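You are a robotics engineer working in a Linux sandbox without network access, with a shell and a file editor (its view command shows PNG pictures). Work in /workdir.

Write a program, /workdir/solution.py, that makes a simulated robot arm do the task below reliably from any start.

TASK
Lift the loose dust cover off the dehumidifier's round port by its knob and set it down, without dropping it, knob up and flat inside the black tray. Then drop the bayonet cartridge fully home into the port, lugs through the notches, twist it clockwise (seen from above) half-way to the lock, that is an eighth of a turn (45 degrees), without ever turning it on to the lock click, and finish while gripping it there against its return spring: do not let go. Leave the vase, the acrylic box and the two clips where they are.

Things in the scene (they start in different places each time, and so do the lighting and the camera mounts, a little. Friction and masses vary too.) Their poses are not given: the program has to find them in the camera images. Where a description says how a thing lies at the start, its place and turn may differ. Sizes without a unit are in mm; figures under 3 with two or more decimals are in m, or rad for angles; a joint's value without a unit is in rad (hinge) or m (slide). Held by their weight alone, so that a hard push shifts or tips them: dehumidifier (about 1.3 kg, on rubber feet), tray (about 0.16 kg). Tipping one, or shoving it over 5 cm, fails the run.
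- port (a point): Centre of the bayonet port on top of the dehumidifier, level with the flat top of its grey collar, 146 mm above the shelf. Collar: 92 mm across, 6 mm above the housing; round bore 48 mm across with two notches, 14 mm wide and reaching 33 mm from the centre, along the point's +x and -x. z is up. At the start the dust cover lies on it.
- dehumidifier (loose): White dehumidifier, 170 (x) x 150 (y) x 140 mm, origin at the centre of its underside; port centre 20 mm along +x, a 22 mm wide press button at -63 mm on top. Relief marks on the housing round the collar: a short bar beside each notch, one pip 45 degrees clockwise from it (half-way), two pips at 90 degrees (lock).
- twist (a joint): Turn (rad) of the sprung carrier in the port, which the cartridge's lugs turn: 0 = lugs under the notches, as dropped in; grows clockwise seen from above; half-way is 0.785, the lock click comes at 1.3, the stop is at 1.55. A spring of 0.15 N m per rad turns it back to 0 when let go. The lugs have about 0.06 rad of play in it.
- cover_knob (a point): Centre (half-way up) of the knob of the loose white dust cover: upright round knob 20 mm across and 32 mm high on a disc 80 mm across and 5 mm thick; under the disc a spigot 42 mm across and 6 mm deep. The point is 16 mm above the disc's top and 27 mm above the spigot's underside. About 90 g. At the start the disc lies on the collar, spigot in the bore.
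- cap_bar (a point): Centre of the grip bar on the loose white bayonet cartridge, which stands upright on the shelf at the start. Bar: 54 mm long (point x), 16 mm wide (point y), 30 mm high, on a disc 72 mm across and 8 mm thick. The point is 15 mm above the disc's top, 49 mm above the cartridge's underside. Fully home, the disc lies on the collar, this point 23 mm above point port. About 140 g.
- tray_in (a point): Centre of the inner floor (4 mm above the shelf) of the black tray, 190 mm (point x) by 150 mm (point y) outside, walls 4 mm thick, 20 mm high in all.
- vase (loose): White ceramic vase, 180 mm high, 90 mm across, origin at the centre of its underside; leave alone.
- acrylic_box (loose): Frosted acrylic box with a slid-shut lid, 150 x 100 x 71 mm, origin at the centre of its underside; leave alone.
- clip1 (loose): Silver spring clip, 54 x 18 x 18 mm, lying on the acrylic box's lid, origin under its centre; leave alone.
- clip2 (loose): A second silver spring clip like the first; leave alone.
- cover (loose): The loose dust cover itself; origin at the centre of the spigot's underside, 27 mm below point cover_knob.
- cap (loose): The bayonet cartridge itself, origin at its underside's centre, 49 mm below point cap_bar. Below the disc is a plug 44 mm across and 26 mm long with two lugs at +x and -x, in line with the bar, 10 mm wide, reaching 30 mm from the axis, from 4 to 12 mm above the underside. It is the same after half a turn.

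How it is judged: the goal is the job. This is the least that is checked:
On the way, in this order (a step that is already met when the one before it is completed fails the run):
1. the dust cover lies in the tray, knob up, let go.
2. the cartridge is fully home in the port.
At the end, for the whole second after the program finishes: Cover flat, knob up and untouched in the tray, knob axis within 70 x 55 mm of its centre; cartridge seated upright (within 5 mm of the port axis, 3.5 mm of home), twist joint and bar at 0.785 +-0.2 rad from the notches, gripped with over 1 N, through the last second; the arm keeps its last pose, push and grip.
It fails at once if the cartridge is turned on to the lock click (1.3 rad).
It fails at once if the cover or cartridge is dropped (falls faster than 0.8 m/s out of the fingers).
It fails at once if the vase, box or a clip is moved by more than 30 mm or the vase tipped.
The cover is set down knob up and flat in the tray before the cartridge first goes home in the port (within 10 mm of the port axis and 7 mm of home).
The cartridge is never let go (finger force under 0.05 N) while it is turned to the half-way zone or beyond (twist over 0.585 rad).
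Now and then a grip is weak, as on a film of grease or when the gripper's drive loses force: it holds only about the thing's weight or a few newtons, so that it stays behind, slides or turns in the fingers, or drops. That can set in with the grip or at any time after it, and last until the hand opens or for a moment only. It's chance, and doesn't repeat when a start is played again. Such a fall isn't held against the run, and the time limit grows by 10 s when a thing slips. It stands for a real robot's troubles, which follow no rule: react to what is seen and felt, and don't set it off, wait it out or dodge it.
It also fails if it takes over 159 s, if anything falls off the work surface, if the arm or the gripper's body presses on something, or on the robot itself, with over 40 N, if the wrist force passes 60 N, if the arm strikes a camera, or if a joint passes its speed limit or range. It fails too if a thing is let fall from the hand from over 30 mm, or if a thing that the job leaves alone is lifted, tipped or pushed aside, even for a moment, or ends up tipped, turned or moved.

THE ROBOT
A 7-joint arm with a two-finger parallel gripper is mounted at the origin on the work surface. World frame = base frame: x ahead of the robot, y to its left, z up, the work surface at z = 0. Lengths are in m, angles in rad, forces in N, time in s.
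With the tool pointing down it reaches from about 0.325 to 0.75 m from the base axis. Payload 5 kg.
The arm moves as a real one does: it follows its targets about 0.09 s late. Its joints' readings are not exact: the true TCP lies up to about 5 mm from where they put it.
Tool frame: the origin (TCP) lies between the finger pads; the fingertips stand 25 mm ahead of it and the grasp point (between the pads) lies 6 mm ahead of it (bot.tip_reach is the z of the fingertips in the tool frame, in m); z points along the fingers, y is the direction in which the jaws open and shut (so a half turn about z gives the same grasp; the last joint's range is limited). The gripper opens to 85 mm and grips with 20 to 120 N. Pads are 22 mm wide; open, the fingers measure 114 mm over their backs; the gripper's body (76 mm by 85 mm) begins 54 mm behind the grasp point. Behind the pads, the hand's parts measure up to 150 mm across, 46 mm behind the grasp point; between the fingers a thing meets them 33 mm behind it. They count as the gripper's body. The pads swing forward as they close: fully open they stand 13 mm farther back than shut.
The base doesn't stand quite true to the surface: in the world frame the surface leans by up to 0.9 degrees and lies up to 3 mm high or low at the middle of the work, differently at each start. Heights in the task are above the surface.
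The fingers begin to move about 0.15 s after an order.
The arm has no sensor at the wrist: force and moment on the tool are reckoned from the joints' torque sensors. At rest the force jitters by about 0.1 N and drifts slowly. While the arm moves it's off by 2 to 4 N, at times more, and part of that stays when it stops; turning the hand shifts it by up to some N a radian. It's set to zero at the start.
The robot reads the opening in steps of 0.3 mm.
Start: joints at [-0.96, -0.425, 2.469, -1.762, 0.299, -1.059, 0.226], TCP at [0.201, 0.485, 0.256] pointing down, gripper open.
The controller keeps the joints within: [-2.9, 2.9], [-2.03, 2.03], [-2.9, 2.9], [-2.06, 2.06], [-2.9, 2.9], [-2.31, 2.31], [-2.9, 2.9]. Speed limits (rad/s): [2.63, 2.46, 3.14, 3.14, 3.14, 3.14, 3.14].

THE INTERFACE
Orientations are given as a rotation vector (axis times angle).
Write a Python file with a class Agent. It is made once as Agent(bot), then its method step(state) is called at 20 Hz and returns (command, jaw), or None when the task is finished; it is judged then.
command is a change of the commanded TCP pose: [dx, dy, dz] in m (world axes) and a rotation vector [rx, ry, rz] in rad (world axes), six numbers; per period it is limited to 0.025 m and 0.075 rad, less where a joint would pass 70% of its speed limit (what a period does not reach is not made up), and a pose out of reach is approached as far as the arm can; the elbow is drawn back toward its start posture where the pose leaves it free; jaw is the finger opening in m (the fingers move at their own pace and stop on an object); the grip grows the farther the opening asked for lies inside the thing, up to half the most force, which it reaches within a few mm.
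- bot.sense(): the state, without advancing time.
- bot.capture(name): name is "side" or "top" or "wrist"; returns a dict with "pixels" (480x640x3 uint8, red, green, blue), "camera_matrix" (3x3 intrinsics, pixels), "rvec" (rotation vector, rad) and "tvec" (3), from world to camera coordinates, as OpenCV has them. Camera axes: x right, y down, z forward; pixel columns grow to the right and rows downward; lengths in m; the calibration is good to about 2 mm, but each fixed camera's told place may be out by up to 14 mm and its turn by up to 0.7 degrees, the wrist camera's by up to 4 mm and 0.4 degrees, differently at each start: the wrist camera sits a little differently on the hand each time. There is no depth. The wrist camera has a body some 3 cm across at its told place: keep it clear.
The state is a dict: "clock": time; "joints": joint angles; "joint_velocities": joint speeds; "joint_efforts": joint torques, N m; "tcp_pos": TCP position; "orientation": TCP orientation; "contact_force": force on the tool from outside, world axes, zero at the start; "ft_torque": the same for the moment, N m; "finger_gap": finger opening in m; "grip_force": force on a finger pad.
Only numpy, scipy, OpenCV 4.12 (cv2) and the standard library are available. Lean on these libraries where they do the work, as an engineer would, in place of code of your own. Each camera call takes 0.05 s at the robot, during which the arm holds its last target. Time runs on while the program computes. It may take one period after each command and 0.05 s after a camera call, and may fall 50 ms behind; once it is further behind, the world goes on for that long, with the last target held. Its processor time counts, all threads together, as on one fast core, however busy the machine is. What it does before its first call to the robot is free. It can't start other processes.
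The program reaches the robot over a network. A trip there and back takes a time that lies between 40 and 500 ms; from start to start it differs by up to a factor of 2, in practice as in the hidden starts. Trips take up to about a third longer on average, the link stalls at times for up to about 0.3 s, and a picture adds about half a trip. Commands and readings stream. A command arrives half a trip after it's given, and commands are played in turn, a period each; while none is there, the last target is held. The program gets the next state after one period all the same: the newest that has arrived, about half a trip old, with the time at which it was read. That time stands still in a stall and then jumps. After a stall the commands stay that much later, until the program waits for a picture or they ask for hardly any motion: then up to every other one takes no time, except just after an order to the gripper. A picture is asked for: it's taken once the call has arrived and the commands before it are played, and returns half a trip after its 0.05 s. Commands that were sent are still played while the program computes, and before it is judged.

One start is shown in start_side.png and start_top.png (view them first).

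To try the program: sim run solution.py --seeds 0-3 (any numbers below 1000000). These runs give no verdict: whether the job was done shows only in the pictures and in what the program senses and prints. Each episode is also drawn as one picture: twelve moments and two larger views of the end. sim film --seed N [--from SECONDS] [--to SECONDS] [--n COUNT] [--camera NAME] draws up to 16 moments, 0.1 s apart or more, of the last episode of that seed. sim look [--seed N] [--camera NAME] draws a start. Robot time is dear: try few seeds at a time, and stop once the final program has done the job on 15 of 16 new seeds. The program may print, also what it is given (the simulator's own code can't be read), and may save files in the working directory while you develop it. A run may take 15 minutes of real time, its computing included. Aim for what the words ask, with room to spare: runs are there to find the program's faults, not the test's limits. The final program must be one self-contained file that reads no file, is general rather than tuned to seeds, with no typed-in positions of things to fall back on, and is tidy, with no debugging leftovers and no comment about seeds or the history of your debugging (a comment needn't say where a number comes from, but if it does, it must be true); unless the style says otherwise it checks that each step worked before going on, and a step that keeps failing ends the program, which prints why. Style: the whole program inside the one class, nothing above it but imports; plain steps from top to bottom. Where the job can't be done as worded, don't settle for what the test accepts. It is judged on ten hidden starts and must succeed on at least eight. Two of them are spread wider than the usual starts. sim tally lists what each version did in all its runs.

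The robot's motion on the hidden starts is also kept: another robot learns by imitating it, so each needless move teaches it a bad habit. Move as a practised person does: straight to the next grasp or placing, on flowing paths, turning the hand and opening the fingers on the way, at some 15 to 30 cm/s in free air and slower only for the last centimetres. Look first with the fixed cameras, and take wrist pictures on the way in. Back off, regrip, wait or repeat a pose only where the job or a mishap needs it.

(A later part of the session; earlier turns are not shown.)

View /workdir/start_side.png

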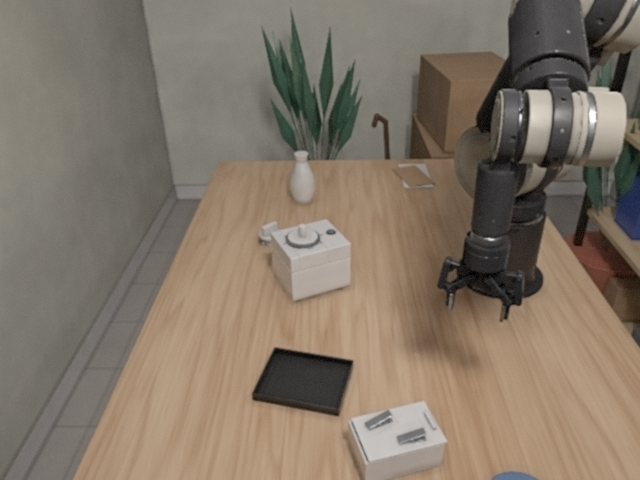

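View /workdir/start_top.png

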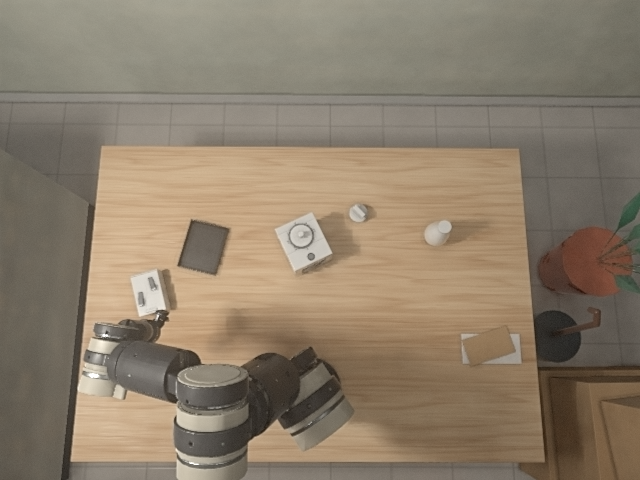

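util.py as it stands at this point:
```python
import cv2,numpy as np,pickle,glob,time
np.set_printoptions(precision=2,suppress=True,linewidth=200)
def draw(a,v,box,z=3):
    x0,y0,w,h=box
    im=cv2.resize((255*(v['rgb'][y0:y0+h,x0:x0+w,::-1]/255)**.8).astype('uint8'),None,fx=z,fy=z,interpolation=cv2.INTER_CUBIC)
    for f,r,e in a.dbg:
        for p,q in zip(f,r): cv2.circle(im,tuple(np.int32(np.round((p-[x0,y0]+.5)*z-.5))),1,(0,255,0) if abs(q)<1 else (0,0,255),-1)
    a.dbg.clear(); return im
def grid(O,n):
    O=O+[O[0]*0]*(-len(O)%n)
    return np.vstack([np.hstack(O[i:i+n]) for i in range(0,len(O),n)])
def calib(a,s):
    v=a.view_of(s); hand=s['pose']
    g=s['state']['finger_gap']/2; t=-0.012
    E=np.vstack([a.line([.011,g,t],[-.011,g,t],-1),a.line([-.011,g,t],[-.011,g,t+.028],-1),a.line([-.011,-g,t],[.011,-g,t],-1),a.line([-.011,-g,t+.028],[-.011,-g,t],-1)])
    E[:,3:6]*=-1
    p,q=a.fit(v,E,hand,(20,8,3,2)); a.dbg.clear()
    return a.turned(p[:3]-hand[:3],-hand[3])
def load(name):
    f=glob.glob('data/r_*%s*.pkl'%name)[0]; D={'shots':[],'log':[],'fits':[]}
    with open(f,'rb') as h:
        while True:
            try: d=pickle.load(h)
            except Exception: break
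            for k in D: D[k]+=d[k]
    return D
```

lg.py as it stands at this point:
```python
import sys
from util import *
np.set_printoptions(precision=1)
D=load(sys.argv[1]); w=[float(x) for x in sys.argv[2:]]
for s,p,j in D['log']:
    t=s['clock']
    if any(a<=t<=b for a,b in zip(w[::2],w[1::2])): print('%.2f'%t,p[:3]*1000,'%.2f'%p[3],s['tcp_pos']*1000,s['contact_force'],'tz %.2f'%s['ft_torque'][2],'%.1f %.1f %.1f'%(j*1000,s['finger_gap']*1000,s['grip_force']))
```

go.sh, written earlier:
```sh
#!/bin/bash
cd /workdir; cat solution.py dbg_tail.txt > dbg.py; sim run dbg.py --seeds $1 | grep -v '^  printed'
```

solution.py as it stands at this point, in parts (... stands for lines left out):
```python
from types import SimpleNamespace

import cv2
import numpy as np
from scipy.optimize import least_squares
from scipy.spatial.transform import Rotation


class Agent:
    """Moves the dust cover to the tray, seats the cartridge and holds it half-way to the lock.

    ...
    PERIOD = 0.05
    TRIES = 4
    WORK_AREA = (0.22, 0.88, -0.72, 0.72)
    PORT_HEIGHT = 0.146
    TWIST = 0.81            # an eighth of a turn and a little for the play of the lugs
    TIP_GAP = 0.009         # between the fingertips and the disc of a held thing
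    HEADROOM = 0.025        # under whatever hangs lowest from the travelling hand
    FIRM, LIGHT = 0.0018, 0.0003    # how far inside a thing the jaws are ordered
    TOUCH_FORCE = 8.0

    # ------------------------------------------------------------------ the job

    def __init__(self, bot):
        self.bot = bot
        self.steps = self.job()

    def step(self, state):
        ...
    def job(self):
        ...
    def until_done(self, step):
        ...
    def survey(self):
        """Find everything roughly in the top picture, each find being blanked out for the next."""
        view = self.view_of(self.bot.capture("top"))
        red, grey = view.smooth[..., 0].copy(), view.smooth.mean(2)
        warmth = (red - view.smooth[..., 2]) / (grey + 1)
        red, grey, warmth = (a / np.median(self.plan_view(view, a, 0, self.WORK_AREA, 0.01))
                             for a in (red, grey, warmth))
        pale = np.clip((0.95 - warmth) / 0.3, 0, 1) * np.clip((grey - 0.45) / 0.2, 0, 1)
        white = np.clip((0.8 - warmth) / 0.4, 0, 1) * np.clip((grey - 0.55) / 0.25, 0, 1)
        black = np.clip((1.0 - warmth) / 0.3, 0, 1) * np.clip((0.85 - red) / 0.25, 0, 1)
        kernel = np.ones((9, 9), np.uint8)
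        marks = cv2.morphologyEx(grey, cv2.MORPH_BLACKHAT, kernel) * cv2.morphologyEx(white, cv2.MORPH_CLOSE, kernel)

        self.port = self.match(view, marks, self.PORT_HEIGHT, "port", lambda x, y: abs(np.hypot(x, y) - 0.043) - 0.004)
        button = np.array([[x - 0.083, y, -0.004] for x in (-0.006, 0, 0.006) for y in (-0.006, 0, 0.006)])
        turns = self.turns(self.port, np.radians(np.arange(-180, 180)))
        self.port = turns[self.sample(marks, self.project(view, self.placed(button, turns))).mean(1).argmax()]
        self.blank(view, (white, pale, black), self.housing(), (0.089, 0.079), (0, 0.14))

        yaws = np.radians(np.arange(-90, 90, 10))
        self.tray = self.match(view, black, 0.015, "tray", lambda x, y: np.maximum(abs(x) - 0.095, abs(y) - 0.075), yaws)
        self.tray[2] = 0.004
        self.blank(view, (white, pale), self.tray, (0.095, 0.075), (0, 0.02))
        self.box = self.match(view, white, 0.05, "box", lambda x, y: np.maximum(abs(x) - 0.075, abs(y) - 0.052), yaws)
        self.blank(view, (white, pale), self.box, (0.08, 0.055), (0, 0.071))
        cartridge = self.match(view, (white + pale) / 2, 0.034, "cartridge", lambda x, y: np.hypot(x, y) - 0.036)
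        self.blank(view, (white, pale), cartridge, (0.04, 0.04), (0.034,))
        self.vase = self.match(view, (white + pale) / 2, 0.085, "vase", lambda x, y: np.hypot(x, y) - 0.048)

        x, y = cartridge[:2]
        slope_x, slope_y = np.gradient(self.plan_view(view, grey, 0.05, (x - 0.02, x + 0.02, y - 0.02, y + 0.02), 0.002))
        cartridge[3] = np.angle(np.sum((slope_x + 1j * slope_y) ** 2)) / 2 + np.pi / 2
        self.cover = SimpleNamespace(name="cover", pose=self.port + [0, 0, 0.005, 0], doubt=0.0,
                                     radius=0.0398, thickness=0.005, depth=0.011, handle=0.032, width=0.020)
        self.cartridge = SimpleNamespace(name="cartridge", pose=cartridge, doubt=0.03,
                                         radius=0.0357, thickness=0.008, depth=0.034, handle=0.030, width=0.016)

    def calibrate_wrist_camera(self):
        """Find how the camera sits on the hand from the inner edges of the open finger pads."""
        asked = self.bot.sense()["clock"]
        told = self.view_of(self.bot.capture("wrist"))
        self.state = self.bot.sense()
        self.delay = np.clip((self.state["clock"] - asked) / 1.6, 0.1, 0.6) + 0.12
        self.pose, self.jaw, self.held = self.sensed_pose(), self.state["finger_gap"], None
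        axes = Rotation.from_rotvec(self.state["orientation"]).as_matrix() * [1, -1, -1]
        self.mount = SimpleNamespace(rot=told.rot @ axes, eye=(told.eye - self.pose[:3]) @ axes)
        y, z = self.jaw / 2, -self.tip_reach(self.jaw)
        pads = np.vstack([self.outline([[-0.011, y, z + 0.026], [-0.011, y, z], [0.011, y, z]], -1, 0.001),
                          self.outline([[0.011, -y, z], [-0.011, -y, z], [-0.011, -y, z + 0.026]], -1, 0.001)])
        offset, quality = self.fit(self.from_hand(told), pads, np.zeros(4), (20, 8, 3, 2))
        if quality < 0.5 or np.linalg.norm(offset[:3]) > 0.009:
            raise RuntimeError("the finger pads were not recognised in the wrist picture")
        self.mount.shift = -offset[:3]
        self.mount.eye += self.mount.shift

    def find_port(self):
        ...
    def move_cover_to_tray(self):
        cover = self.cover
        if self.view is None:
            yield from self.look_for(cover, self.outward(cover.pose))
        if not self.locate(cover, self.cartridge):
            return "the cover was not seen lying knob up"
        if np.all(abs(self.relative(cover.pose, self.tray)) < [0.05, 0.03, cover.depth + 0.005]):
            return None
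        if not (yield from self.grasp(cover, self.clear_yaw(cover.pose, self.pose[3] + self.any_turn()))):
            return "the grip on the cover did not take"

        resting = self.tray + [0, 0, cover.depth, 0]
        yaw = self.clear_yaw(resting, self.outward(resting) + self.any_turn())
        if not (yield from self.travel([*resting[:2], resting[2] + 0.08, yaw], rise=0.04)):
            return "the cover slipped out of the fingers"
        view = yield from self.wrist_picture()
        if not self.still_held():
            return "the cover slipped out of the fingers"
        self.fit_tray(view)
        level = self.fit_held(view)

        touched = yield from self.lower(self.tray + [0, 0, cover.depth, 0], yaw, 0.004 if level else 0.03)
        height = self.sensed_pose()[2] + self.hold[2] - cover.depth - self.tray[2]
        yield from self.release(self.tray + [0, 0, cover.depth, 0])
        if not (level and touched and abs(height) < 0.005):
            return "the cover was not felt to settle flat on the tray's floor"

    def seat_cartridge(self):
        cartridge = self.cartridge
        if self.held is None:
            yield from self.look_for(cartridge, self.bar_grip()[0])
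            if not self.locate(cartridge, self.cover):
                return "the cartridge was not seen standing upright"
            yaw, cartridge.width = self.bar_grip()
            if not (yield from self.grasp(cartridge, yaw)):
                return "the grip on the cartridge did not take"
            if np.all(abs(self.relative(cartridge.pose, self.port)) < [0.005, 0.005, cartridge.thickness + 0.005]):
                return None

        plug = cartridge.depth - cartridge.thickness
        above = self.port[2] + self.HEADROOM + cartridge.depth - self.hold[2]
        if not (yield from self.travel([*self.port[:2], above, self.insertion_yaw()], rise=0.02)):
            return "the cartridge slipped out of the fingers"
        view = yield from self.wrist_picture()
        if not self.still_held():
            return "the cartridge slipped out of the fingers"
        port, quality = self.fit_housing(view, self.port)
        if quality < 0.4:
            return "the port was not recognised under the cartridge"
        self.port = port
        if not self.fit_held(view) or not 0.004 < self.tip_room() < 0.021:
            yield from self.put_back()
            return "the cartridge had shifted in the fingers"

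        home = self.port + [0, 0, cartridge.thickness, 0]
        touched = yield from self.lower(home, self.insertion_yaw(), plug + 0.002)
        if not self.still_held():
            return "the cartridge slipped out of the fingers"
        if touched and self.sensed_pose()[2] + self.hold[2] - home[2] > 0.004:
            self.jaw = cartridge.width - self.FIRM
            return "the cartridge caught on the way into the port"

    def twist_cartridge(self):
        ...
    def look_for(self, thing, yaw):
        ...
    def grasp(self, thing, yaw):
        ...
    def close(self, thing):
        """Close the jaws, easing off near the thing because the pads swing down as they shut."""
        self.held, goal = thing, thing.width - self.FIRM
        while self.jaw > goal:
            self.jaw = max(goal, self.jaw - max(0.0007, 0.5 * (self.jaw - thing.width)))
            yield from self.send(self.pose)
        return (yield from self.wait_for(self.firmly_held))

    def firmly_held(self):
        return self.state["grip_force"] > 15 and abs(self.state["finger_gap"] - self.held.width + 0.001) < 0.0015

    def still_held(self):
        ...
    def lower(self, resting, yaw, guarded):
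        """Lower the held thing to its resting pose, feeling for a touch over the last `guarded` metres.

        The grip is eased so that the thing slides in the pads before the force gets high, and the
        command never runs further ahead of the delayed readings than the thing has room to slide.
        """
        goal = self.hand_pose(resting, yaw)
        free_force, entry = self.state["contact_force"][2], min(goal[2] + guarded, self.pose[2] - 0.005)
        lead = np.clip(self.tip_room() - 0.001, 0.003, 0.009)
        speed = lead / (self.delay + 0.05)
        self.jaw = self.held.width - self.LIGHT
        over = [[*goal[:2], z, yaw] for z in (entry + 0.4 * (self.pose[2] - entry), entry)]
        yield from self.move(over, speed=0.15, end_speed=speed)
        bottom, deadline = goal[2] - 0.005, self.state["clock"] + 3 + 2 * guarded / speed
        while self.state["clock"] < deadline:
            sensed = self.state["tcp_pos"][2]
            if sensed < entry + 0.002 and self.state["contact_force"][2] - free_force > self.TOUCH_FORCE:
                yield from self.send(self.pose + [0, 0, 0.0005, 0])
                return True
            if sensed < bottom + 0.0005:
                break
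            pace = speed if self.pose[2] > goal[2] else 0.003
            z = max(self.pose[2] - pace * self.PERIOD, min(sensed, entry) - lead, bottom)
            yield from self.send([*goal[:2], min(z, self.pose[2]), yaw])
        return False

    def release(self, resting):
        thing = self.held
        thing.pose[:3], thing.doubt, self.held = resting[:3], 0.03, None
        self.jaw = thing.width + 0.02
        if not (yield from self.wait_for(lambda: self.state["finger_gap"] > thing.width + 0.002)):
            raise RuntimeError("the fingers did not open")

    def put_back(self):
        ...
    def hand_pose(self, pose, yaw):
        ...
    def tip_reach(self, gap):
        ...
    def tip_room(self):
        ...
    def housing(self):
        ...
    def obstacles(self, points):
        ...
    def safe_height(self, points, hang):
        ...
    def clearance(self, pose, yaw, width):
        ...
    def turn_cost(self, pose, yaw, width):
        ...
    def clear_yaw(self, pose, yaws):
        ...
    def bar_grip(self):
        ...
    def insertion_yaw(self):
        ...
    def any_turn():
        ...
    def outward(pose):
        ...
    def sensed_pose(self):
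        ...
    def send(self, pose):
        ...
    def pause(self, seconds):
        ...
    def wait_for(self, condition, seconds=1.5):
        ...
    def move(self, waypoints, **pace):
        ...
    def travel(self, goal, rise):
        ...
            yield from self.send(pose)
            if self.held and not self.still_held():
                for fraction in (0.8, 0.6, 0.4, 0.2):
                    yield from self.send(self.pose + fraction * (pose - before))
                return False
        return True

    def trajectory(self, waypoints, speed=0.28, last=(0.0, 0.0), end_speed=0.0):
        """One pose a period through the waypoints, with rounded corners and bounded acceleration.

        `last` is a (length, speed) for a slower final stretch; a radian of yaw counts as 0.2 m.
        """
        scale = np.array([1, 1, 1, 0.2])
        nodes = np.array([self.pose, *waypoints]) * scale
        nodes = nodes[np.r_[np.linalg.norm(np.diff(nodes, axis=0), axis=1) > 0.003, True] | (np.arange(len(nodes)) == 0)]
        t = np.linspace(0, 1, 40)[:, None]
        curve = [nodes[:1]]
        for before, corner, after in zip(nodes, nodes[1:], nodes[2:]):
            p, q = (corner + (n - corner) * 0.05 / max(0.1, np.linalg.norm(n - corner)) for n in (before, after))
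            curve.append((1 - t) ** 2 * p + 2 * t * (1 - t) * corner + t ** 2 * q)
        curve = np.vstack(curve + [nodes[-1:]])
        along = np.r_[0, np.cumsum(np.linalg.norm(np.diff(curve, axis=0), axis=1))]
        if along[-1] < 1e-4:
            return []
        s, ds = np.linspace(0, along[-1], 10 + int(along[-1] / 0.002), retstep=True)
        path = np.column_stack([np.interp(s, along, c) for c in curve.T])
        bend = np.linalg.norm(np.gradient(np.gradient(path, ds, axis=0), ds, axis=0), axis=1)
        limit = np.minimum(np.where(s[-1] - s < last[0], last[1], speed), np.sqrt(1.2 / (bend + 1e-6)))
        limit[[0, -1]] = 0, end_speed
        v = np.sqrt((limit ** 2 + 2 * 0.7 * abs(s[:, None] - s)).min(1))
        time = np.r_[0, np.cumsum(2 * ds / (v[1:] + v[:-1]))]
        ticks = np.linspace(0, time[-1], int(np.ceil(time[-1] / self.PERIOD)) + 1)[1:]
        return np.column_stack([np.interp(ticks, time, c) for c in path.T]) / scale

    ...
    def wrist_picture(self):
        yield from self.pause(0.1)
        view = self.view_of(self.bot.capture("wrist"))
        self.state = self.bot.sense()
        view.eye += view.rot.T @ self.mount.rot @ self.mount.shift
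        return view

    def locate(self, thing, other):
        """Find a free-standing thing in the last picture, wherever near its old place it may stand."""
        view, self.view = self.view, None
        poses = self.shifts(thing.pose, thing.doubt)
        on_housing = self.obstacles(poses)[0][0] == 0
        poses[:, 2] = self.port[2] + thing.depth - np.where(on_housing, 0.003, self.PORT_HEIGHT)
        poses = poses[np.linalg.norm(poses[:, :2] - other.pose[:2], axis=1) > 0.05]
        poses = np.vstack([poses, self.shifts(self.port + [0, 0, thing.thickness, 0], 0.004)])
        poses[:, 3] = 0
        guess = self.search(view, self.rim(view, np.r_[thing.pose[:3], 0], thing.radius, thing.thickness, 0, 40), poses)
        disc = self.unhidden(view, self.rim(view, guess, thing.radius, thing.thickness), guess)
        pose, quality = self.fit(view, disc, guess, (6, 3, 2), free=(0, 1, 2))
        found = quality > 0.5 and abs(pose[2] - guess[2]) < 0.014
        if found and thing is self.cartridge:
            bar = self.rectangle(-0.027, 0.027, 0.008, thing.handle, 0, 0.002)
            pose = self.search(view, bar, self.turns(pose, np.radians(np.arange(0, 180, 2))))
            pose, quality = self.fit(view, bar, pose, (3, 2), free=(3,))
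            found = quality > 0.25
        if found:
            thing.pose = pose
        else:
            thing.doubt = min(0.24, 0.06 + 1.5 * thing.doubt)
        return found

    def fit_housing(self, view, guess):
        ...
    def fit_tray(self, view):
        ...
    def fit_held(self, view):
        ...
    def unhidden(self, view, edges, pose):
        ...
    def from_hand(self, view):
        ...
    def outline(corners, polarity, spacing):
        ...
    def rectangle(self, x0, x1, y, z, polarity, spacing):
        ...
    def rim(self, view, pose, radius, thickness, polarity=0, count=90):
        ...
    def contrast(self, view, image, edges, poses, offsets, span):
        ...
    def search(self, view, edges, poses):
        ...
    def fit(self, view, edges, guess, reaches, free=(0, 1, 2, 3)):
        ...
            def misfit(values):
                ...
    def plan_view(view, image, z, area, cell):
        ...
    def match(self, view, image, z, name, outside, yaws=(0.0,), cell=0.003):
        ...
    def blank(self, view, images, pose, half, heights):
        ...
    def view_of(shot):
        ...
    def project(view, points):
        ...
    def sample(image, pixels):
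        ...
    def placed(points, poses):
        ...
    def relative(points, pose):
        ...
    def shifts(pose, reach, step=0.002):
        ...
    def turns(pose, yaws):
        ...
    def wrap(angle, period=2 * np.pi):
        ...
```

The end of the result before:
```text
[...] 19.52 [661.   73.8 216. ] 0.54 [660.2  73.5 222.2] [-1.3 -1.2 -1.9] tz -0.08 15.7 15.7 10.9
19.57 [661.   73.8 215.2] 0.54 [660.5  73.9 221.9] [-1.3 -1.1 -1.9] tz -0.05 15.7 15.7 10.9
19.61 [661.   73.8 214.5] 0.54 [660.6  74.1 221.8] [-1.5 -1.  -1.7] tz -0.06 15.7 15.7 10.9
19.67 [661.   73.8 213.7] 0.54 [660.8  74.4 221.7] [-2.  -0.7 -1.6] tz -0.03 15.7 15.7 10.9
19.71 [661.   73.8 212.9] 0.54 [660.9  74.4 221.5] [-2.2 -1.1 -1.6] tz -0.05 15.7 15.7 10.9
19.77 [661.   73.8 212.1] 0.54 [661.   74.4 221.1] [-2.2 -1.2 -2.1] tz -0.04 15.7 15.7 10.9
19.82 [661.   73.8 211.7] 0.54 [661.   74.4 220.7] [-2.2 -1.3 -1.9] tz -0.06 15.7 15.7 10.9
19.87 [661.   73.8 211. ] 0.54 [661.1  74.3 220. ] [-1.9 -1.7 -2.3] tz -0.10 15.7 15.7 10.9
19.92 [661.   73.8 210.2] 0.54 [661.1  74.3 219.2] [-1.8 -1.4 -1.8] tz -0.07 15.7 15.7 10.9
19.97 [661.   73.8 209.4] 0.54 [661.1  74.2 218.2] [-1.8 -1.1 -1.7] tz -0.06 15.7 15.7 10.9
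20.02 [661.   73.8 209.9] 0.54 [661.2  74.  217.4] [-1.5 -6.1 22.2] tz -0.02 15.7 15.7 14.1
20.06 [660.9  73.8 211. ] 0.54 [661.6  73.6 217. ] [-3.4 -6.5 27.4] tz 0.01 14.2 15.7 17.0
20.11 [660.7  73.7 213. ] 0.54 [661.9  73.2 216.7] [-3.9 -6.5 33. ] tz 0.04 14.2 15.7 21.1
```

```bash
cd /workdir; python3 - <<'E'
s=open('solution.py').read()
def rep(a,b):
    global s
    assert s.count(a)==1,(s.count(a),a); s=s.replace(a,b)
rep("""    FIRM, LIGHT = 0.0018, 0.0003    # how far inside a thing the jaws are ordered
    TOUCH_FORCE = 8.0
""","""    SQUEEZE = 0.0018        # how far inside a thing the jaws are ordered for a firm grip
    PAD_STIFFNESS = 26000   # grip force per metre of that order
    LIGHT_GRIP = 5.0
    TOUCH_FORCE = 5.0
""")
rep("radius=0.0398, thickness=0.005, depth=0.011, handle=0.032, width=0.020)","radius=0.0395, thickness=0.005, depth=0.011, width=0.020, ease=0.0003)")
rep("depth=0.034, handle=0.030, width=0.016)","depth=0.034, width=0.016, ease=0.0)")
rep("0.008, thing.handle, 0","0.008, 0.03, 0")
rep("""        offset, quality = self.fit(self.from_hand(told), pads, np.zeros(4), (20, 8, 3, 2))
        if quality < 0.5 or""","""        view = self.from_hand(told)
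        offsets = np.vstack([self.shifts(np.array([0, 0, k * 0.001, 0]), 0.005, 0.001) for k in range(-5, 6)])
        offset, quality = self.fit(view, pads, self.search(view, pads, offsets), (4, 3, 2))
        if quality < 0.6 or""")
i=s.index("        goal = self.hand_pose(resting, yaw)\n        free_force"); k=s.index("    def release(")
s=s[:i]+'''        start, goal = self.pose, self.hand_pose(resting, yaw)
        entry, bottom = min(goal[2] + guarded, start[2] - 0.005), goal[2] - 0.005
        lead = np.clip(self.tip_room() - 0.001, 0.003, 0.009)
        self.jaw, eased = self.held.width - self.held.ease, self.state["clock"]
        free_force, speed = self.state["contact_force"][2], 0.0
        for tick in range(round(8 / self.PERIOD)):
            sensed, force = self.state["tcp_pos"][2], self.state["contact_force"][2]
            if sensed > entry + 0.002:
                free_force += 0.2 * (force - free_force)
            elif force - free_force > self.TOUCH_FORCE:
                yield from self.send(self.pose + [0, 0, 0.0008, 0])
                return True
            if sensed < bottom + 0.0005:
                break
            if self.state["clock"] > eased + self.delay + 0.2 and self.LIGHT_GRIP + 1 < self.state["grip_force"] < 15:
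                self.jaw += (self.state["grip_force"] - self.LIGHT_GRIP) / self.PAD_STIFFNESS
                eased = np.inf
            wanted = lead / (self.delay + 0.05) + 2.5 * max(0, self.pose[2] - entry) if self.pose[2] > goal[2] else 0.003
            speed = min(wanted, speed + 0.25 * self.PERIOD)
            pose = start + (goal - start) * np.sin(min(tick / 10, 1) * np.pi / 2) ** 2
            pose[2] = min(self.pose[2], max(self.pose[2] - speed * self.PERIOD, min(sensed, entry) - lead, bottom))
            yield from self.send(pose)
        return False

'''+s[k:]
rep("thing.width - self.FIRM","thing.width - self.SQUEEZE")
rep("""            self.jaw = cartridge.width - self.FIRM
""","""            yield from self.move([[*self.pose[:2], above, self.pose[3]]], speed=0.1)
            self.jaw = cartridge.width - self.SQUEEZE
""")
rep('self.state["grip_force"] > 15 and','self.state["grip_force"] > 20 and')
rep("resting[2] + 0.08, yaw], rise=0.04","resting[2] + 0.085, yaw], rise=0.04")
rep("0.004 if level else 0.03","0.005 if level else 0.03")
rep("last=(0.0, 0.0), end_speed=0.0","last=(0.0, 0.0)")
rep("limit[[0, -1]] = 0, end_speed","limit[[0, -1]] = 0")
rep("""        ticks = np.linspace(0, time[-1], int(np.ceil(time[-1] / self.PERIOD)) + 1)[1:]
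        return np.column_stack([np.interp(ticks, time, c) for c in path.T]) / scale
""","""        ticks = np.arange(-1, time[-1] / self.PERIOD + 3) * self.PERIOD
        poses = np.column_stack([np.interp(ticks, time, c) for c in path.T]) / scale
        return uniform_filter1d(poses, 5, axis=0, mode="nearest")
""")
rep("from scipy.optimize","from scipy.ndimage import uniform_filter1d\nfrom scipy.optimize")
rep("        yield from self.pause(0.1)\n        view = self.view_of","        yield from self.pause(0.05)\n        view = self.view_of")
open('solution.py','w').write(s)
E
cat > show.py <<'E'
import sys
from util import *
from solution import Agent
a=Agent.__new__(Agent); O=[]
for name in sys.argv[2:]:
    D=load(name)
    for n,r,st in D['shots'][1:]:
        v=a.view_of(r); im=(255*(r['pixels'][...,::-1]/255)**.8).astype('uint8').copy(); who=[]
        for w,t,rot,eye,E,g,p,q in D['fits']:
            if abs(t-st['clock'])<.3:
                v.rot,v.eye=rot,eye; who.append(w)
                for x in a.project(v,a.placed(E[:,:3],p)): cv2.circle(im,tuple(np.int32(np.round(x*16))),10,(0,255,0),-1,cv2.LINE_AA,4)
        cv2.putText(im,'%s %.1f'%(name,st['clock']),(5,20),0,.6,(0,0,255),2)
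        if sys.argv[1]=='all' or set(sys.argv[1].split(','))&set(who): O.append(im)
cv2.imwrite('m.png',grid(O,3))
E
./go.sh 0-3; python3 show.py fit_tray,fit_held 6125392 1836223 3193436
```

View /workdir/m.png

```text
seed 0: stopped at 24.37 s: the force at the wrist passed 60 N (24.37 s, 0.23 s of it while the program computed)
  peaks (forces smoothed over 0.04 s; joint_speed as a share of its limit): {'wrist_N': 61.36, 'joint_speed': 0.38}
    data/r_1799218082117086493
      1.5 calibrate_wrist_camera [-1.6 -0.6  1.5  9.1] d [0.4 0.4 0.5 9.1] q 0.98 err [0. 0. 0. 0.]
      5.3 fit_housing [ 546.2  -14.2  149.7 -577.5] d [ 2.2 -0.2  3.7 -1.5] q 0.89 err [0.1 2.  1.1 2.8]
      5.3 locate [545.5 -14.7 154.2   0. ] d [-0.7 -0.6 -0.5  0. ] q 0.86 err [0.1 2.  1.1 2.8]
      close 7.3 True 27.7 N 19.2 mm room 13 q1 -2.25 q7 0.10
      10.3 fit_tray [ 558.6 -334.9    7.1 -249. ] d [-2.5  0.3 -0.5 20.1] q 0.99 err [ 3.   0.8  5.6 -0.4]
      10.3 fit_held [  0.9   0.3 -32.3   0. ] d [0.9 0.3 2.4 0. ] q 0.89 err [ 3.   0.8  5.6 -0.4]
      lower 10.3-12.7 True touch at 0.1 cmd -1.2 dF [-0.5  4.8 13.3] grip 6.8 delay 0.62
      17.3 locate [595.8 233.   37.9   0. ] d [-0.4 -0.9  0.2  0. ] q 0.93 err [ 0.5 -0.2  1.5 -1.2]
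      17.3 locate [ 595.8  233.    37.9 1736.1] d [ 0.   0.   0.  -9.2] q 0.51 err [ 0.5 -0.2  1.5 -1.2]
      close 19.4 True 22.2 N 15.7 mm room 93 q1 -2.03 q7 1.73
      22.3 fit_housing [ 545.6  -13.2  148.5 -585.3] d [-0.6  1.  -1.1 -7.8] q 0.88 err [ 0.   0.7 -0.3  1.7]
      22.3 fit_held [  1.4  -0.5 -33.3   0. ] d [-0.6 -0.5 -1.5  0. ] q 0.81 err [ 0.   0.7 -0.3  1.7]
seed 1: ran (30.71 s, 0.27 s of it while the program computed)
  peaks (forces smoothed over 0.04 s; joint_speed as a share of its limit): {'wrist_N': 43.17, 'joint_speed': 0.35}
    data/r_1799218081602711041
      1.2 calibrate_wrist_camera [-1.   3.3  1.3  5.1] d [1.  0.3 0.3 5.1] q 0.91 err [0. 0. 0. 0.]
      4.8 fit_housing [654.6  67.6 144.7 532.8] d [ -1.4   0.6  -1.3 -25.7] q 0.74 err [-0.1  2.   2.2  2.3]
      4.8 locate [654.7  67.1 150.3   0. ] d [ 0.1 -0.6  0.5  0. ] q 1.00 err [-0.1  2.   2.2  2.3]
      close 6.7 True 29.4 N 18.8 mm room 15 q1 -2.36 q7 0.09
      9.4 fit_tray [555.7 323.    2.4  39.2] d [ 0.2  0.3 -0.3 -0.8] q 0.58 err [ 0.6  0.3  1.7 -1.1]
      9.4 fit_held [  0.6   0.  -32.6   0. ] d [0.6 0.  1.  0. ] q 0.78 err [ 0.6  0.3  1.7 -1.1]
      lower 9.4-11.2 True touch at 2.7 cmd 0.0 dF [-1.7  1.  15.4] grip 6.8 delay 0.52
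      15.6 locate [ 556.9 -263.8   31.8    0. ] d [ 0.3 -0.4 -0.9  0. ] q 0.92 err [0.8 2.  1.1 3. ]
      15.6 locate [ 556.9 -263.8   31.8 3010.9] d [0.  0.  0.  8.9] q 0.70 err [0.8 2.  1.1 3. ]
      close 17.6 True 35.7 N 15.4 mm room 112 q1 -2.87 q7 -0.27
      20.5 fit_housing [654.5  67.2 144.1 540.7] d [-0.  -0.5 -0.6  7.9] q 0.77 err [ 0.1 -0.5  1.  -0.7]
      20.5 fit_held [  0.3  -0.3 -32.5   0. ] d [-0.7 -0.3 -1.7  0. ] q 0.89 err [ 0.1 -0.5  1.  -0.7]
      lower 20.5-22.1 True touch at 25.0 cmd 20.0 dF [-2.4 -0.4 24. ] grip 10.3 delay 0.52
    22.8 s: the cartridge caught on the way into the port
    23.0 s: the cartridge slipped out of the fingers
      24.8 locate [652.7  68.9 151.6   0. ] d [ 0.2 -0.3 -0.5  0. ] q 0.80 err [-0.3  0.6  0.8  0.3]
      24.8 locate [652.7  68.9 151.6 483. ] d [ 0.   0.   0.  -5.7] q 0.49 err [-0.3  0.6  0.8  0.3]
      close 27.1 True 33.2 N 15.4 mm room 16 q1 -2.39 q7 -0.19
      close 27.1 True 33.2 N 15.4 mm room 16 q1 -2.39 q7 -0.19
      29.2 fit_housing [655.3  67.7 146.6 539.6] d [ 0.7  0.5  2.5 -1.1] q 0.70 err [0.7 0.1 1.8 1.1]
    Done: the cover is in the tray and the cartridge is held half-way to the lock.
seed 2: ran (31.83 s, 0.32 s of it while the program computed)
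  peaks (forces smoothed over 0.04 s; joint_speed as a share of its limit): {'wrist_N': 49.56, 'joint_speed': 0.41}
    data/r_1799218081613266081
      1.1 calibrate_wrist_camera [-2.5 -0.1  0.4 -3.4] d [-0.5 -0.1 -1.6 -3.4] q 0.99 err [0. 0. 0. 0.]
      5.0 fit_housing [ 630.7  -43.4  147.4 -491.2] d [ 0.7  1.6  1.4 -2.6] q 0.93 err [0.5 1.8 2.3 2. ]
      5.0 locate [629.4 -44.  150.2   0. ] d [-1.3 -0.6 -2.2  0. ] q 0.85 err [0.5 1.8 2.3 2. ]
      close 6.8 True 26.3 N 19.2 mm room 12 q1 -2.48 q7 0.11
      9.4 fit_tray [ 534.  -311.    -0.8 -177.8] d [ 2.3 -0.6 -6.2 36.8] q 0.81 err [1.6 0.5 2.7 0.2]
      9.4 fit_held [  0.7   0.3 -31.6   0. ] d [0.7 0.3 3.1 0. ] q 0.82 err [1.6 0.5 2.7 0.2]
      lower 9.4-11.1 True touch at 3.3 cmd 0.4 dF [-2.4  0.1 15.1] grip 7.5 delay 0.45
      15.8 locate [498.9 360.6  34.1   0. ] d [-0.8 -1.  -1.3  0. ] q 0.92 err [0.  0.3 1.2 0.1]
      15.8 locate [498.9 360.6  34.1 956.6] d [ 0.  0.  0. 49.] q 0.69 err [0.  0.3 1.2 0.1]
      close 17.7 True 23.7 N 15.7 mm room 40 q1 -1.83 q7 -0.22
      20.9 fit_housing [ 631.   -42.6  145.3 -492.3] d [ 0.4  0.8 -2.1 -1.1] q 0.78 err [-0.   2.3  1.2  2.8]
      20.9 fit_held [  0.3  -0.2 -31.    0. ] d [-0.7 -0.2 -1.2  0. ] q 0.90 err [-0.   2.3  1.2  2.8]
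      lower 20.9-22.4 True touch at 26.8 cmd 23.5 dF [-0.7 -0.6 15.1] grip 6.3 delay 0.45
    23.1 s: the cartridge caught on the way into the port
    23.4 s: the cartridge slipped out of the fingers
      25.6 locate [631.8 -45.3 152.3   0. ] d [ 0.7 -0.7 -1.   0. ] q 0.92 err [ 0.3  0.1 -0.3  0.6]
      25.6 locate [ 631.8  -45.3  152.3 2658.9] d [ 0.   0.   0.  40.9] q 0.63 err [ 0.3  0.1 -0.3  0.6]
      close 28.4 True 22.8 N 15.7 mm room 16 q1 -2.45 q7 0.47
      close 28.4 True 22.8 N 15.7 mm room 16 q1 -2.45 q7 0.47
      30.4 fit_housing [ 631.3  -42.   145.1 -497.5] d [ 0.3  0.5 -0.2 -5.2] q 0.69 err [ 0.1 -0.3  0.8 -0.2]
    Done: the cover is in the tray and the cartridge is held half-way to the lock.
seed 3: stopped at 21.28 s: the force at the wrist passed 60 N (21.28 s, 0.31 s of it while the program computed)
  peaks (forces smoothed over 0.04 s; joint_speed as a share of its limit): {'wrist_N': 61.16, 'joint_speed': 0.51}
    data/r_1799218081643605647
      1.4 calibrate_wrist_camera [0.8 0.4 2.2 3.4] d [-0.2  0.4 -0.8  3.4] q 0.98 err [0. 0. 0. 0.]
      4.7 fit_housing [458.6  59.6 143.6 102.7] d [ 0.6  0.6 -2.4 15.5] q 0.92 err [-0.3  2.   0.3  3.5]
      4.7 locate [458.3  59.4 149.    0. ] d [-0.3 -0.1  0.5  0. ] q 1.00 err [-0.3  2.   0.3  3.5]
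      close 6.6 True 26.0 N 19.2 mm room 14 q1 -1.80 q7 -0.16
      9.3 fit_tray [ 528.5 -197.9    1.5    2.7] d [ 0.9  0.5 -0.1  2.7] q 0.91 err [1.9 2.6 1.9 3.4]
      9.3 fit_held [  0.5   0.5 -32.9   0. ] d [1.5 0.5 2.8 0. ] q 0.87 err [1.9 2.6 1.9 3.4]
      lower 9.3-11.2 True touch at 2.4 cmd -0.2 dF [ 0.2  0.7 15.4] grip 6.8 delay 0.54
      15.5 locate [583.  349.6  32.6   0. ] d [-0.6 -0.9  1.   0. ] q 0.93 err [ 0.2  0.5  2.1 -0.2]
      15.5 locate [583.  349.6  32.6 479.7] d [ 0.   0.   0.  25.9] q 0.67 err [ 0.2  0.5  2.1 -0.2]
      close 17.6 True 22.7 N 15.7 mm room 50 q1 -2.00 q7 0.20
      20.3 fit_housing [458.2  59.2 142.5  98.5] d [-0.5 -0.3 -1.1 -4.3] q 0.89 err [-0.2  0.2 -0.4  1.1]
      20.3 fit_held [ -0.4  -0.2 -33.1   0. ] d [-0.4 -0.2 -0.3  0. ] q 0.88 err [-0.2  0.2 -0.4  1.1]
seed 0 drawn, picture: /workdir/pics/film_21_0.png
seed 1 drawn, picture: /workdir/pics/film_21_1.png
seed 2 drawn, picture: /workdir/pics/film_21_2.png
seed 3 drawn, picture: /workdir/pics/film_21_3.png
4 run
```

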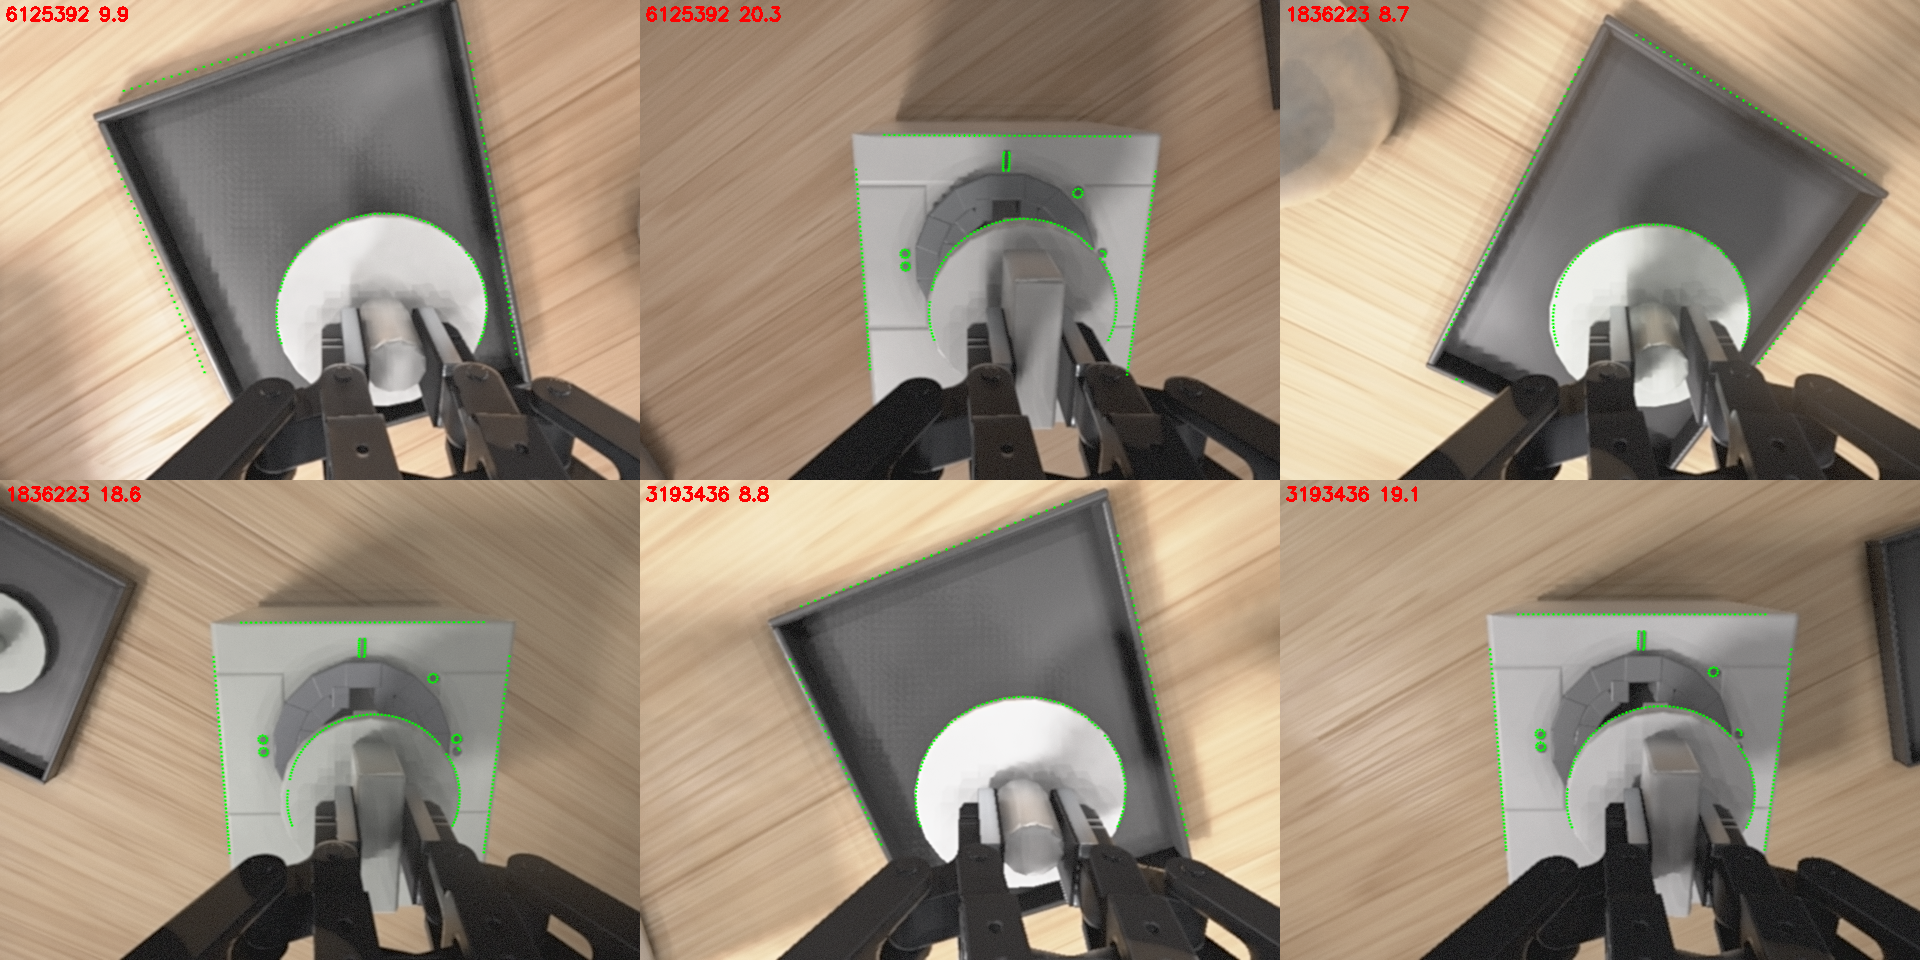

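```bash
cd /workdir; echo s0; python3 lg.py 7086493 22.2 25;echo s3; python3 lg.py 3605647 20.2 22; echo s2; python3 lg.py 3266081 20.8 23.5; sim film --seed 3 --from 20.3 --to 21.3 --n 9 --camera wrist
```

```text
s0
22.33 [546.1 -14.1 240.6] -0.58 [546.2 -13.5 242.3] [ 3.3 -6.2 -2. ] tz -0.33 16.0 15.1 45.2
22.38 [546.  -14.  238.7] -0.58 [546.3 -13.6 242.5] [ 3.2 -5.8 -1.9] tz -0.31 16.0 15.1 45.2
22.43 [545.9 -13.7 236.2] -0.58 [546.3 -13.8 242.6] [ 3.3 -5.7 -2. ] tz -0.31 16.0 15.1 45.2
22.48 [545.7 -13.4 233.4] -0.58 [546.3 -13.9 242.7] [ 3.1 -5.9 -2. ] tz -0.32 16.0 15.1 45.2
22.53 [545.4 -13.1 230.9] -0.58 [546.3 -14.  242.7] [ 3.4 -5.8 -2. ] tz -0.33 16.0 15.1 45.2
22.58 [545.2 -12.8 228.7] -0.58 [546.3 -14.1 242.7] [ 3.3 -6.  -2. ] tz -0.32 16.0 15.1 45.2
22.63 [545.  -12.5 226.8] -0.58 [546.3 -14.1 242.7] [ 3.3 -6.  -2.2] tz -0.32 16.0 15.1 45.2
22.68 [544.8 -12.2 225.1] -0.58 [546.3 -14.1 242.7] [ 3.4 -6.1 -2.2] tz -0.32 16.0 15.1 45.2
22.73 [544.7 -12.1 223.6] -0.59 [546.3 -14.1 242.7] [ 3.4 -6.  -2.3] tz -0.32 16.0 15.1 45.2
22.78 [544.7 -12.  222.3] -0.59 [546.3 -14.1 242.7] [ 3.5 -6.  -2.3] tz -0.32 16.0 15.1 45.2
22.83 [544.7 -12.  221.2] -0.59 [546.3 -14.1 242.7] [ 3.4 -5.9 -2. ] tz -0.32 16.0 15.1 45.2
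22.88 [544.7 -12.  220.2] -0.59 [546.2 -13.9 242.5] [ 3.4 -5.4 -1.9] tz -0.30 16.0 15.1 45.2
22.93 [544.7 -12.  219.4] -0.59 [546.3 -13.8 242.1] [ 3.2 -5.7 -2.1] tz -0.30 16.0 15.1 45.2
22.98 [544.7 -12.  218.6] -0.59 [546.3 -14.  241.1] [ 3.1 -7.  -1.1] tz -0.35 16.0 16.0 0.9
23.03 [544.7 -12.  218. ] -0.59 [546.4 -14.2 239.3] [ 3.1 -8.   0.1] tz -0.39 16.0 16.0 0.1
23.08 [544.7 -12.  217.4] -0.59 [546.2 -14.2 236.8] [ 3.8 -8.2  0.5] tz -0.41 16.0 16.0 0.0
23.13 [544.7 -12.  216.8] -0.59 [545.9 -13.8 233.7] [ 3.7 -6.8 -0.6] tz -0.37 16.0 16.0 0.0
23.18 [544.7 -12.  216.3] -0.59 [545.3 -13.4 230.6] [ 2.1 -5.9 -1.9] tz -0.27 16.0 16.0 0.0
23.23 [544.7 -12.  215.7] -0.59 [544.9 -13.  227.8] [ 2.2 -5.2 -0.1] tz -0.26 16.0 16.0 0.0
23.28 [544.7 -12.  215.2] -0.59 [544.6 -12.6 225.5] [ 2.  -6.  -1.2] tz -0.28 16.0 16.0 0.0
23.33 [544.7 -12.  214.6] -0.59 [544.4 -12.2 223.8] [ 3.2 -6.  -0.8] tz -0.33 16.0 16.0 0.0
23.38 [544.7 -12.  214. ] -0.59 [544.4 -12.  222.6] [ 2.6 -6.1 -0.8] tz -0.29 16.0 16.0 0.0
23.43 [544.7 -12.  213.5] -0.59 [544.5 -11.9 221.7] [ 2.7 -5.9 -0.3] tz -0.29 16.0 16.0 0.0
23.48 [544.7 -12.  212.9] -0.59 [544.6 -11.8 221.1] [ 2.9 -5.6 -0.4] tz -0.30 16.0 16.0 0.0
23.53 [544.7 -12.  212.4] -0.59 [544.8 -11.9 220.3] [ 3.1 -5.9 -0.2] tz -0.31 16.0 16.0 0.0
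23.58 [544.7 -12.  211.8] -0.59 [544.8 -12.  219.6] [ 3.5 -7.  -0.4] tz -0.35 16.0 16.0 0.0
23.63 [544.7 -12.  211.3] -0.59 [544.8 -12.  219. ] [ 2.9 -7.2 -0.7] tz -0.35 16.0 16.0 0.0
23.68 [544.7 -12.  210.7] -0.59 [544.8 -12.1 218.3] [ 2.2 -7.2 -0.1] tz -0.33 16.0 16.0 0.0
23.73 [544.7 -12.  210.2] -0.59 [544.8 -12.1 217.7] [ 2.7 -7.8 -0.4] tz -0.36 16.0 16.0 0.0
23.78 [544.7 -12.  209.7] -0.59 [544.8 -12.1 217. ] [ 2.9 -7.3 -0.6] tz -0.35 16.0 16.0 0.0
23.83 [544.7 -12.  209.1] -0.59 [544.8 -12.  216.4] [ 3.2 -7.2 -0.9] tz -0.36 16.0 16.0 0.0
23.88 [544.7 -12.  208.6] -0.59 [544.8 -12.  215.8] [ 2.9 -7.3 -0.9] tz -0.35 16.0 16.0 0.0
23.93 [544.7 -12.  208. ] -0.59 [544.8 -11.9 215.2] [ 3.1 -6.6 -1.2] tz -0.34 16.0 16.0 0.0
23.98 [544.7 -12.  207.4] -0.59 [544.7 -11.9 214.6] [ 2.9 -6.7 -1.6] tz -0.34 16.0 16.0 0.0
24.03 [544.7 -12.  206.9] -0.59 [544.7 -11.9 214.1] [ 3.5 -6.8 -1.8] tz -0.36 16.0 16.0 0.0
24.08 [544.7 -12.  207.7] -0.59 [544.8 -12.  213.6] [ 2.5 -7.2  8.7] tz -0.37 16.0 16.0 5.5
s3
20.38 [458.6  59.6 234.5] 0.10 [458.5  60.  236.1] [-1.3 -0.9 -3.1] tz -0.05 16.0 15.1 45.5
20.43 [458.6  59.6 232.6] 0.10 [458.5  60.1 236.4] [-1.3 -0.8 -3.5] tz -0.05 16.0 15.1 45.5
20.48 [458.6  59.5 230.1] 0.10 [458.5  60.2 236.5] [-0.9 -0.9 -4. ] tz -0.05 16.0 15.1 45.5
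20.52 [458.6  59.5 227.2] 0.10 [458.6  60.1 236.7] [-0.9 -1.  -3.9] tz -0.04 16.0 15.1 45.5
20.57 [458.6  59.5 224.6] 0.10 [458.6  60.1 236.7] [-0.6 -1.1 -3.8] tz -0.04 16.0 15.1 45.5
20.62 [458.5  59.5 222.4] 0.10 [458.6  60.  236.7] [-0.5 -1.2 -3.8] tz -0.05 16.0 15.1 45.5
20.68 [458.5  59.5 220.4] 0.10 [458.6  60.  236.7] [-0.6 -1.1 -3.7] tz -0.05 16.0 15.1 45.5
20.73 [458.5  59.5 218.7] 0.10 [458.6  60.  236.7] [-0.7 -1.1 -3.7] tz -0.04 16.0 15.1 45.5
20.77 [458.5  59.5 217.2] 0.10 [458.6  60.  236.7] [-0.7 -1.1 -3.7] tz -0.05 16.0 15.1 45.5
20.82 [458.5  59.5 215.9] 0.10 [458.7  59.9 236.7] [-0.9 -0.9 -3.9] tz -0.06 16.0 15.1 45.5
20.88 [458.5  59.5 214.7] 0.10 [459.   59.7 236.4] [-0.1 -1.1 -3.2] tz -0.04 16.0 15.1 45.5
20.93 [458.5  59.5 213.7] 0.10 [459.2  59.9 235.6] [ 0.7 -1.4 -3.4] tz -0.07 16.0 16.0 7.3
20.98 [458.5  59.5 212.8] 0.10 [459.1  60.4 233.9] [ 0.2 -0.9 -2.7] tz -0.06 16.0 16.0 0.3
21.02 [458.5  59.5 212.1] 0.10 [459.   60.7 231.6] [ 0.3 -1.1 -1.5] tz -0.05 16.0 16.0 0.1
s2
21.00 [630.7 -43.4 238.3] -0.49 [630.7 -41.2 241.3] [-1.9 -0.8 -2.2] tz -0.08 16.0 15.1 46.6
21.05 [630.7 -43.3 236.5] -0.49 [630.7 -41.5 241. ] [-1.8 -0.1 -2.7] tz -0.12 16.0 15.1 46.6
21.10 [630.7 -43.2 234. ] -0.49 [630.7 -41.9 240.7] [-1.4  0.1 -2.8] tz -0.10 16.0 15.1 46.6
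21.14 [630.8 -43.  230.8] -0.49 [630.6 -42.3 240.4] [-1.6 -0.2 -2.4] tz -0.08 16.0 15.1 46.6
21.20 [630.8 -42.8 228. ] -0.49 [630.6 -42.7 240.1] [-2.4 -0.7 -2.3] tz -0.12 16.0 15.1 46.6
21.25 [630.8 -42.7 225.5] -0.49 [630.6 -43.  240. ] [-2.4 -0.4 -2.4] tz -0.14 16.0 15.1 46.6
21.30 [630.8 -42.5 223.3] -0.49 [630.6 -43.2 240. ] [-2.1 -0.4 -2.6] tz -0.11 16.0 15.1 46.6
21.35 [630.9 -42.4 221.4] -0.49 [630.7 -43.5 240. ] [-2.1 -0.5 -2.4] tz -0.10 16.0 15.1 46.6
21.40 [630.9 -42.3 219.8] -0.49 [631.3 -43.9 239.8] [-1.8 -0.9 -2.5] tz -0.08 16.0 15.1 46.6
21.45 [630.9 -42.3 218.3] -0.49 [631.7 -43.9 238.9] [-1.7 -0.7 -2. ] tz -0.08 16.0 16.0 7.4
21.49 [630.9 -42.3 217.1] -0.49 [631.7 -43.5 237.4] [-1.6 -1.5 -0.1] tz -0.04 16.0 16.0 0.2
21.55 [630.9 -42.3 215.9] -0.49 [631.4 -43.  234.6] [-1.4 -0.9 -0.2] tz -0.04 16.0 16.0 0.0
21.60 [630.9 -42.3 215. ] -0.49 [631.3 -42.8 232. ] [-1.6 -1.4  0.2] tz -0.02 16.0 16.0 0.0
21.65 [630.9 -42.3 214.1] -0.49 [631.2 -42.7 229.2] [-1.4 -1.8  0.3] tz 0.01 16.0 16.0 0.0
21.70 [630.9 -42.3 213.4] -0.49 [631.  -42.7 226.5] [-1.4 -1.4  0.9] tz -0.04 16.0 16.0 0.0
21.74 [630.9 -42.3 212.7] -0.49 [631.  -42.7 224.4] [-1.9 -1.   0.3] tz -0.07 16.0 16.0 0.0
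21.80 [630.9 -42.3 212.1] -0.49 [630.9 -42.6 221.8] [-1.2 -1.4 -0.2] tz -0.03 16.0 16.0 0.0
21.85 [630.9 -42.3 211.6] -0.49 [630.9 -42.5 219.8] [-1.7 -2.6 -0.9] tz -0.01 16.0 16.0 0.0
21.90 [630.9 -42.3 211.1] -0.49 [630.9 -42.4 218.2] [-1.1 -2.9 -0.4] tz 0.05 16.0 16.0 0.0
21.95 [630.9 -42.3 210.6] -0.49 [630.9 -42.3 216.8] [-0.7 -3.1 -0.2] tz 0.08 16.0 16.0 0.0
22.00 [630.9 -42.3 210.1] -0.49 [630.9 -42.3 215.7] [-0.7 -3.2 -0.6] tz 0.08 16.0 16.0 0.0
22.05 [630.9 -42.3 209.6] -0.49 [630.9 -42.4 214.7] [-1.  -3.2 -1. ] tz 0.05 16.0 16.0 0.0
22.10 [630.9 -42.3 209. ] -0.49 [630.9 -42.4 213.8] [-0.7 -2.6 -0.4] tz 0.07 16.0 16.0 0.0
22.15 [630.9 -42.3 208.5] -0.49 [630.9 -42.4 213.1] [-1.2 -1.8  0.1] tz 0.00 16.0 16.0 0.0
22.20 [630.9 -42.3 208. ] -0.49 [630.9 -42.4 212.6] [-1.3 -1.1  0.1] tz -0.02 16.0 16.0 0.0
22.25 [630.9 -42.3 207.5] -0.49 [630.9 -42.4 212.1] [-1.1 -1.4  0.2] tz -0.02 16.0 16.0 0.0
22.30 [630.9 -42.3 207. ] -0.49 [631.  -42.3 211.7] [-1.  -1.3  0.3] tz -0.01 16.0 16.0 0.0
22.35 [630.9 -42.3 207.8] -0.49 [631.  -42.4 211.4] [-1.8 -1.6  6.6] tz -0.01 16.0 16.0 3.2
22.40 [630.9 -42.3 208. ] -0.49 [631.1 -42.4 211.1] [-2.7 -1.8 12.8] tz 0.01 16.0 16.0 6.3
22.45 [630.9 -42.3 208.7] -0.49 [631.2 -42.5 210.8] [-4.4 -1.8 18.5] tz -0.01 16.0 16.0 9.2
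22.49 [630.9 -42.3 210.2] -0.49 [631.3 -42.5 210.6] [-5.7 -1.6 23.4] tz -0.02 16.0 16.0 11.7
22.55 [630.9 -42.3 212.8] -0.49 [631.4 -42.6 210.3] [-6.9 -1.3 30.4] tz 0.01 16.0 16.0 15.4
22.60 [630.9 -42.3 216.4] -0.49 [631.4 -42.7 210. ] [-8.7 -1.5 36.4] tz -0.04 16.0 16.0 18.5
22.64 [630.9 -42.3 220.7] -0.49 [631.5 -42.7 209.8] [-9.7 -0.9 42. ] tz -0.05 16.0 16.0 21.2
22.70 [630.9 -42.3 225.6] -0.49 [631.6 -42.8 209.6] [-11.2  -0.3  49.9] tz -0.08 16.0 16.0 25.0
22.74 [630.9 -42.3 230.1] -0.49 [631.6 -42.8 209.2] [-3.1 -2.6 -0.3] tz 0.00 16.0 16.0 0.3
22.80 [630.9 -42.3 234. ] -0.49 [631.4 -42.4 208.4] [-1.6 -2.9  0.4] tz -0.01 16.0 16.0 0.4
22.84 [630.9 -42.3 236.9] -0.49 [631.2 -42.3 208.2] [-1.4 -2.1  0.5] tz -0.01 16.0 16.0 0.4
22.90 [630.9 -42.3 238.8] -0.49 [631.  -42.4 208.2] [-1.2 -1.4 -0.6] tz -0.04 16.0 16.0 0.3
22.95 [630.9 -42.3 239.8] -0.49 [630.4 -42.6 209.1] [-1.2 -1.4 -0.8] tz -0.02 16.0 16.0 0.2
23.00 [630.9 -42.3 240.1] -0.49 [630.1 -42.7 211.2] [-2.  -1.2 -0.2] tz -0.06 16.0 16.0 0.2
23.05 [630.9 -42.3 240.2] -0.49 [630.2 -42.6 214.4] [-2.8 -1.8 -0. ] tz -0.10 16.0 16.0 0.0
23.10 [630.9 -42.3 240. ] -0.49 [630.3 -42.3 218.7] [-2.8 -1.3 -0.3] tz -0.13 14.2 16.0 0.0
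23.14 [630.9 -42.3 239.9] -0.49 [630.5 -42.3 223. ] [-2.  -2.1  1.1] tz -0.04 14.2 16.0 0.0
23.19 [630.9 -42.3 239.8] -0.49 [630.9 -42.4 228.4] [-2.2 -1.9 -0.2] tz -0.07 14.2 16.0 0.0
23.25 [630.9 -42.3 239.7] -0.49 [631.3 -42.6 234.3] [-1.8 -0.5  0.5] tz -0.09 14.2 16.0 0.0
23.30 [630.9 -42.3 239.7] -0.49 [631.6 -42.6 238.2] [-2.5 -0.4  0.6] tz -0.16 14.2 16.0 0.0
23.35 [630.9 -42.3 239.7] -0.49 [631.7 -42.6 240.8] [-2.3 -0.3  0.2] tz -0.15 38.0 16.0 0.0
23.40 [630.9 -42.3 239.7] -0.49 [631.8 -42.6 242.1] [-2.7 -0.7  0.4] tz -0.16 38.0 16.0 0.0
23.44 [630.9 -42.3 239.7] -0.48 [631.6 -42.5 242.2] [-2.7 -1.4  0.3] tz -0.11 38.0 16.0 0.0
23.50 [630.9 -42.3 239.7] -0.47 [631.4 -42.1 241.5] [-2.9 -1.7  0.7] tz -0.11 38.0 16.0 0.0
picture: /workdir/pics/part_0_3.png
```

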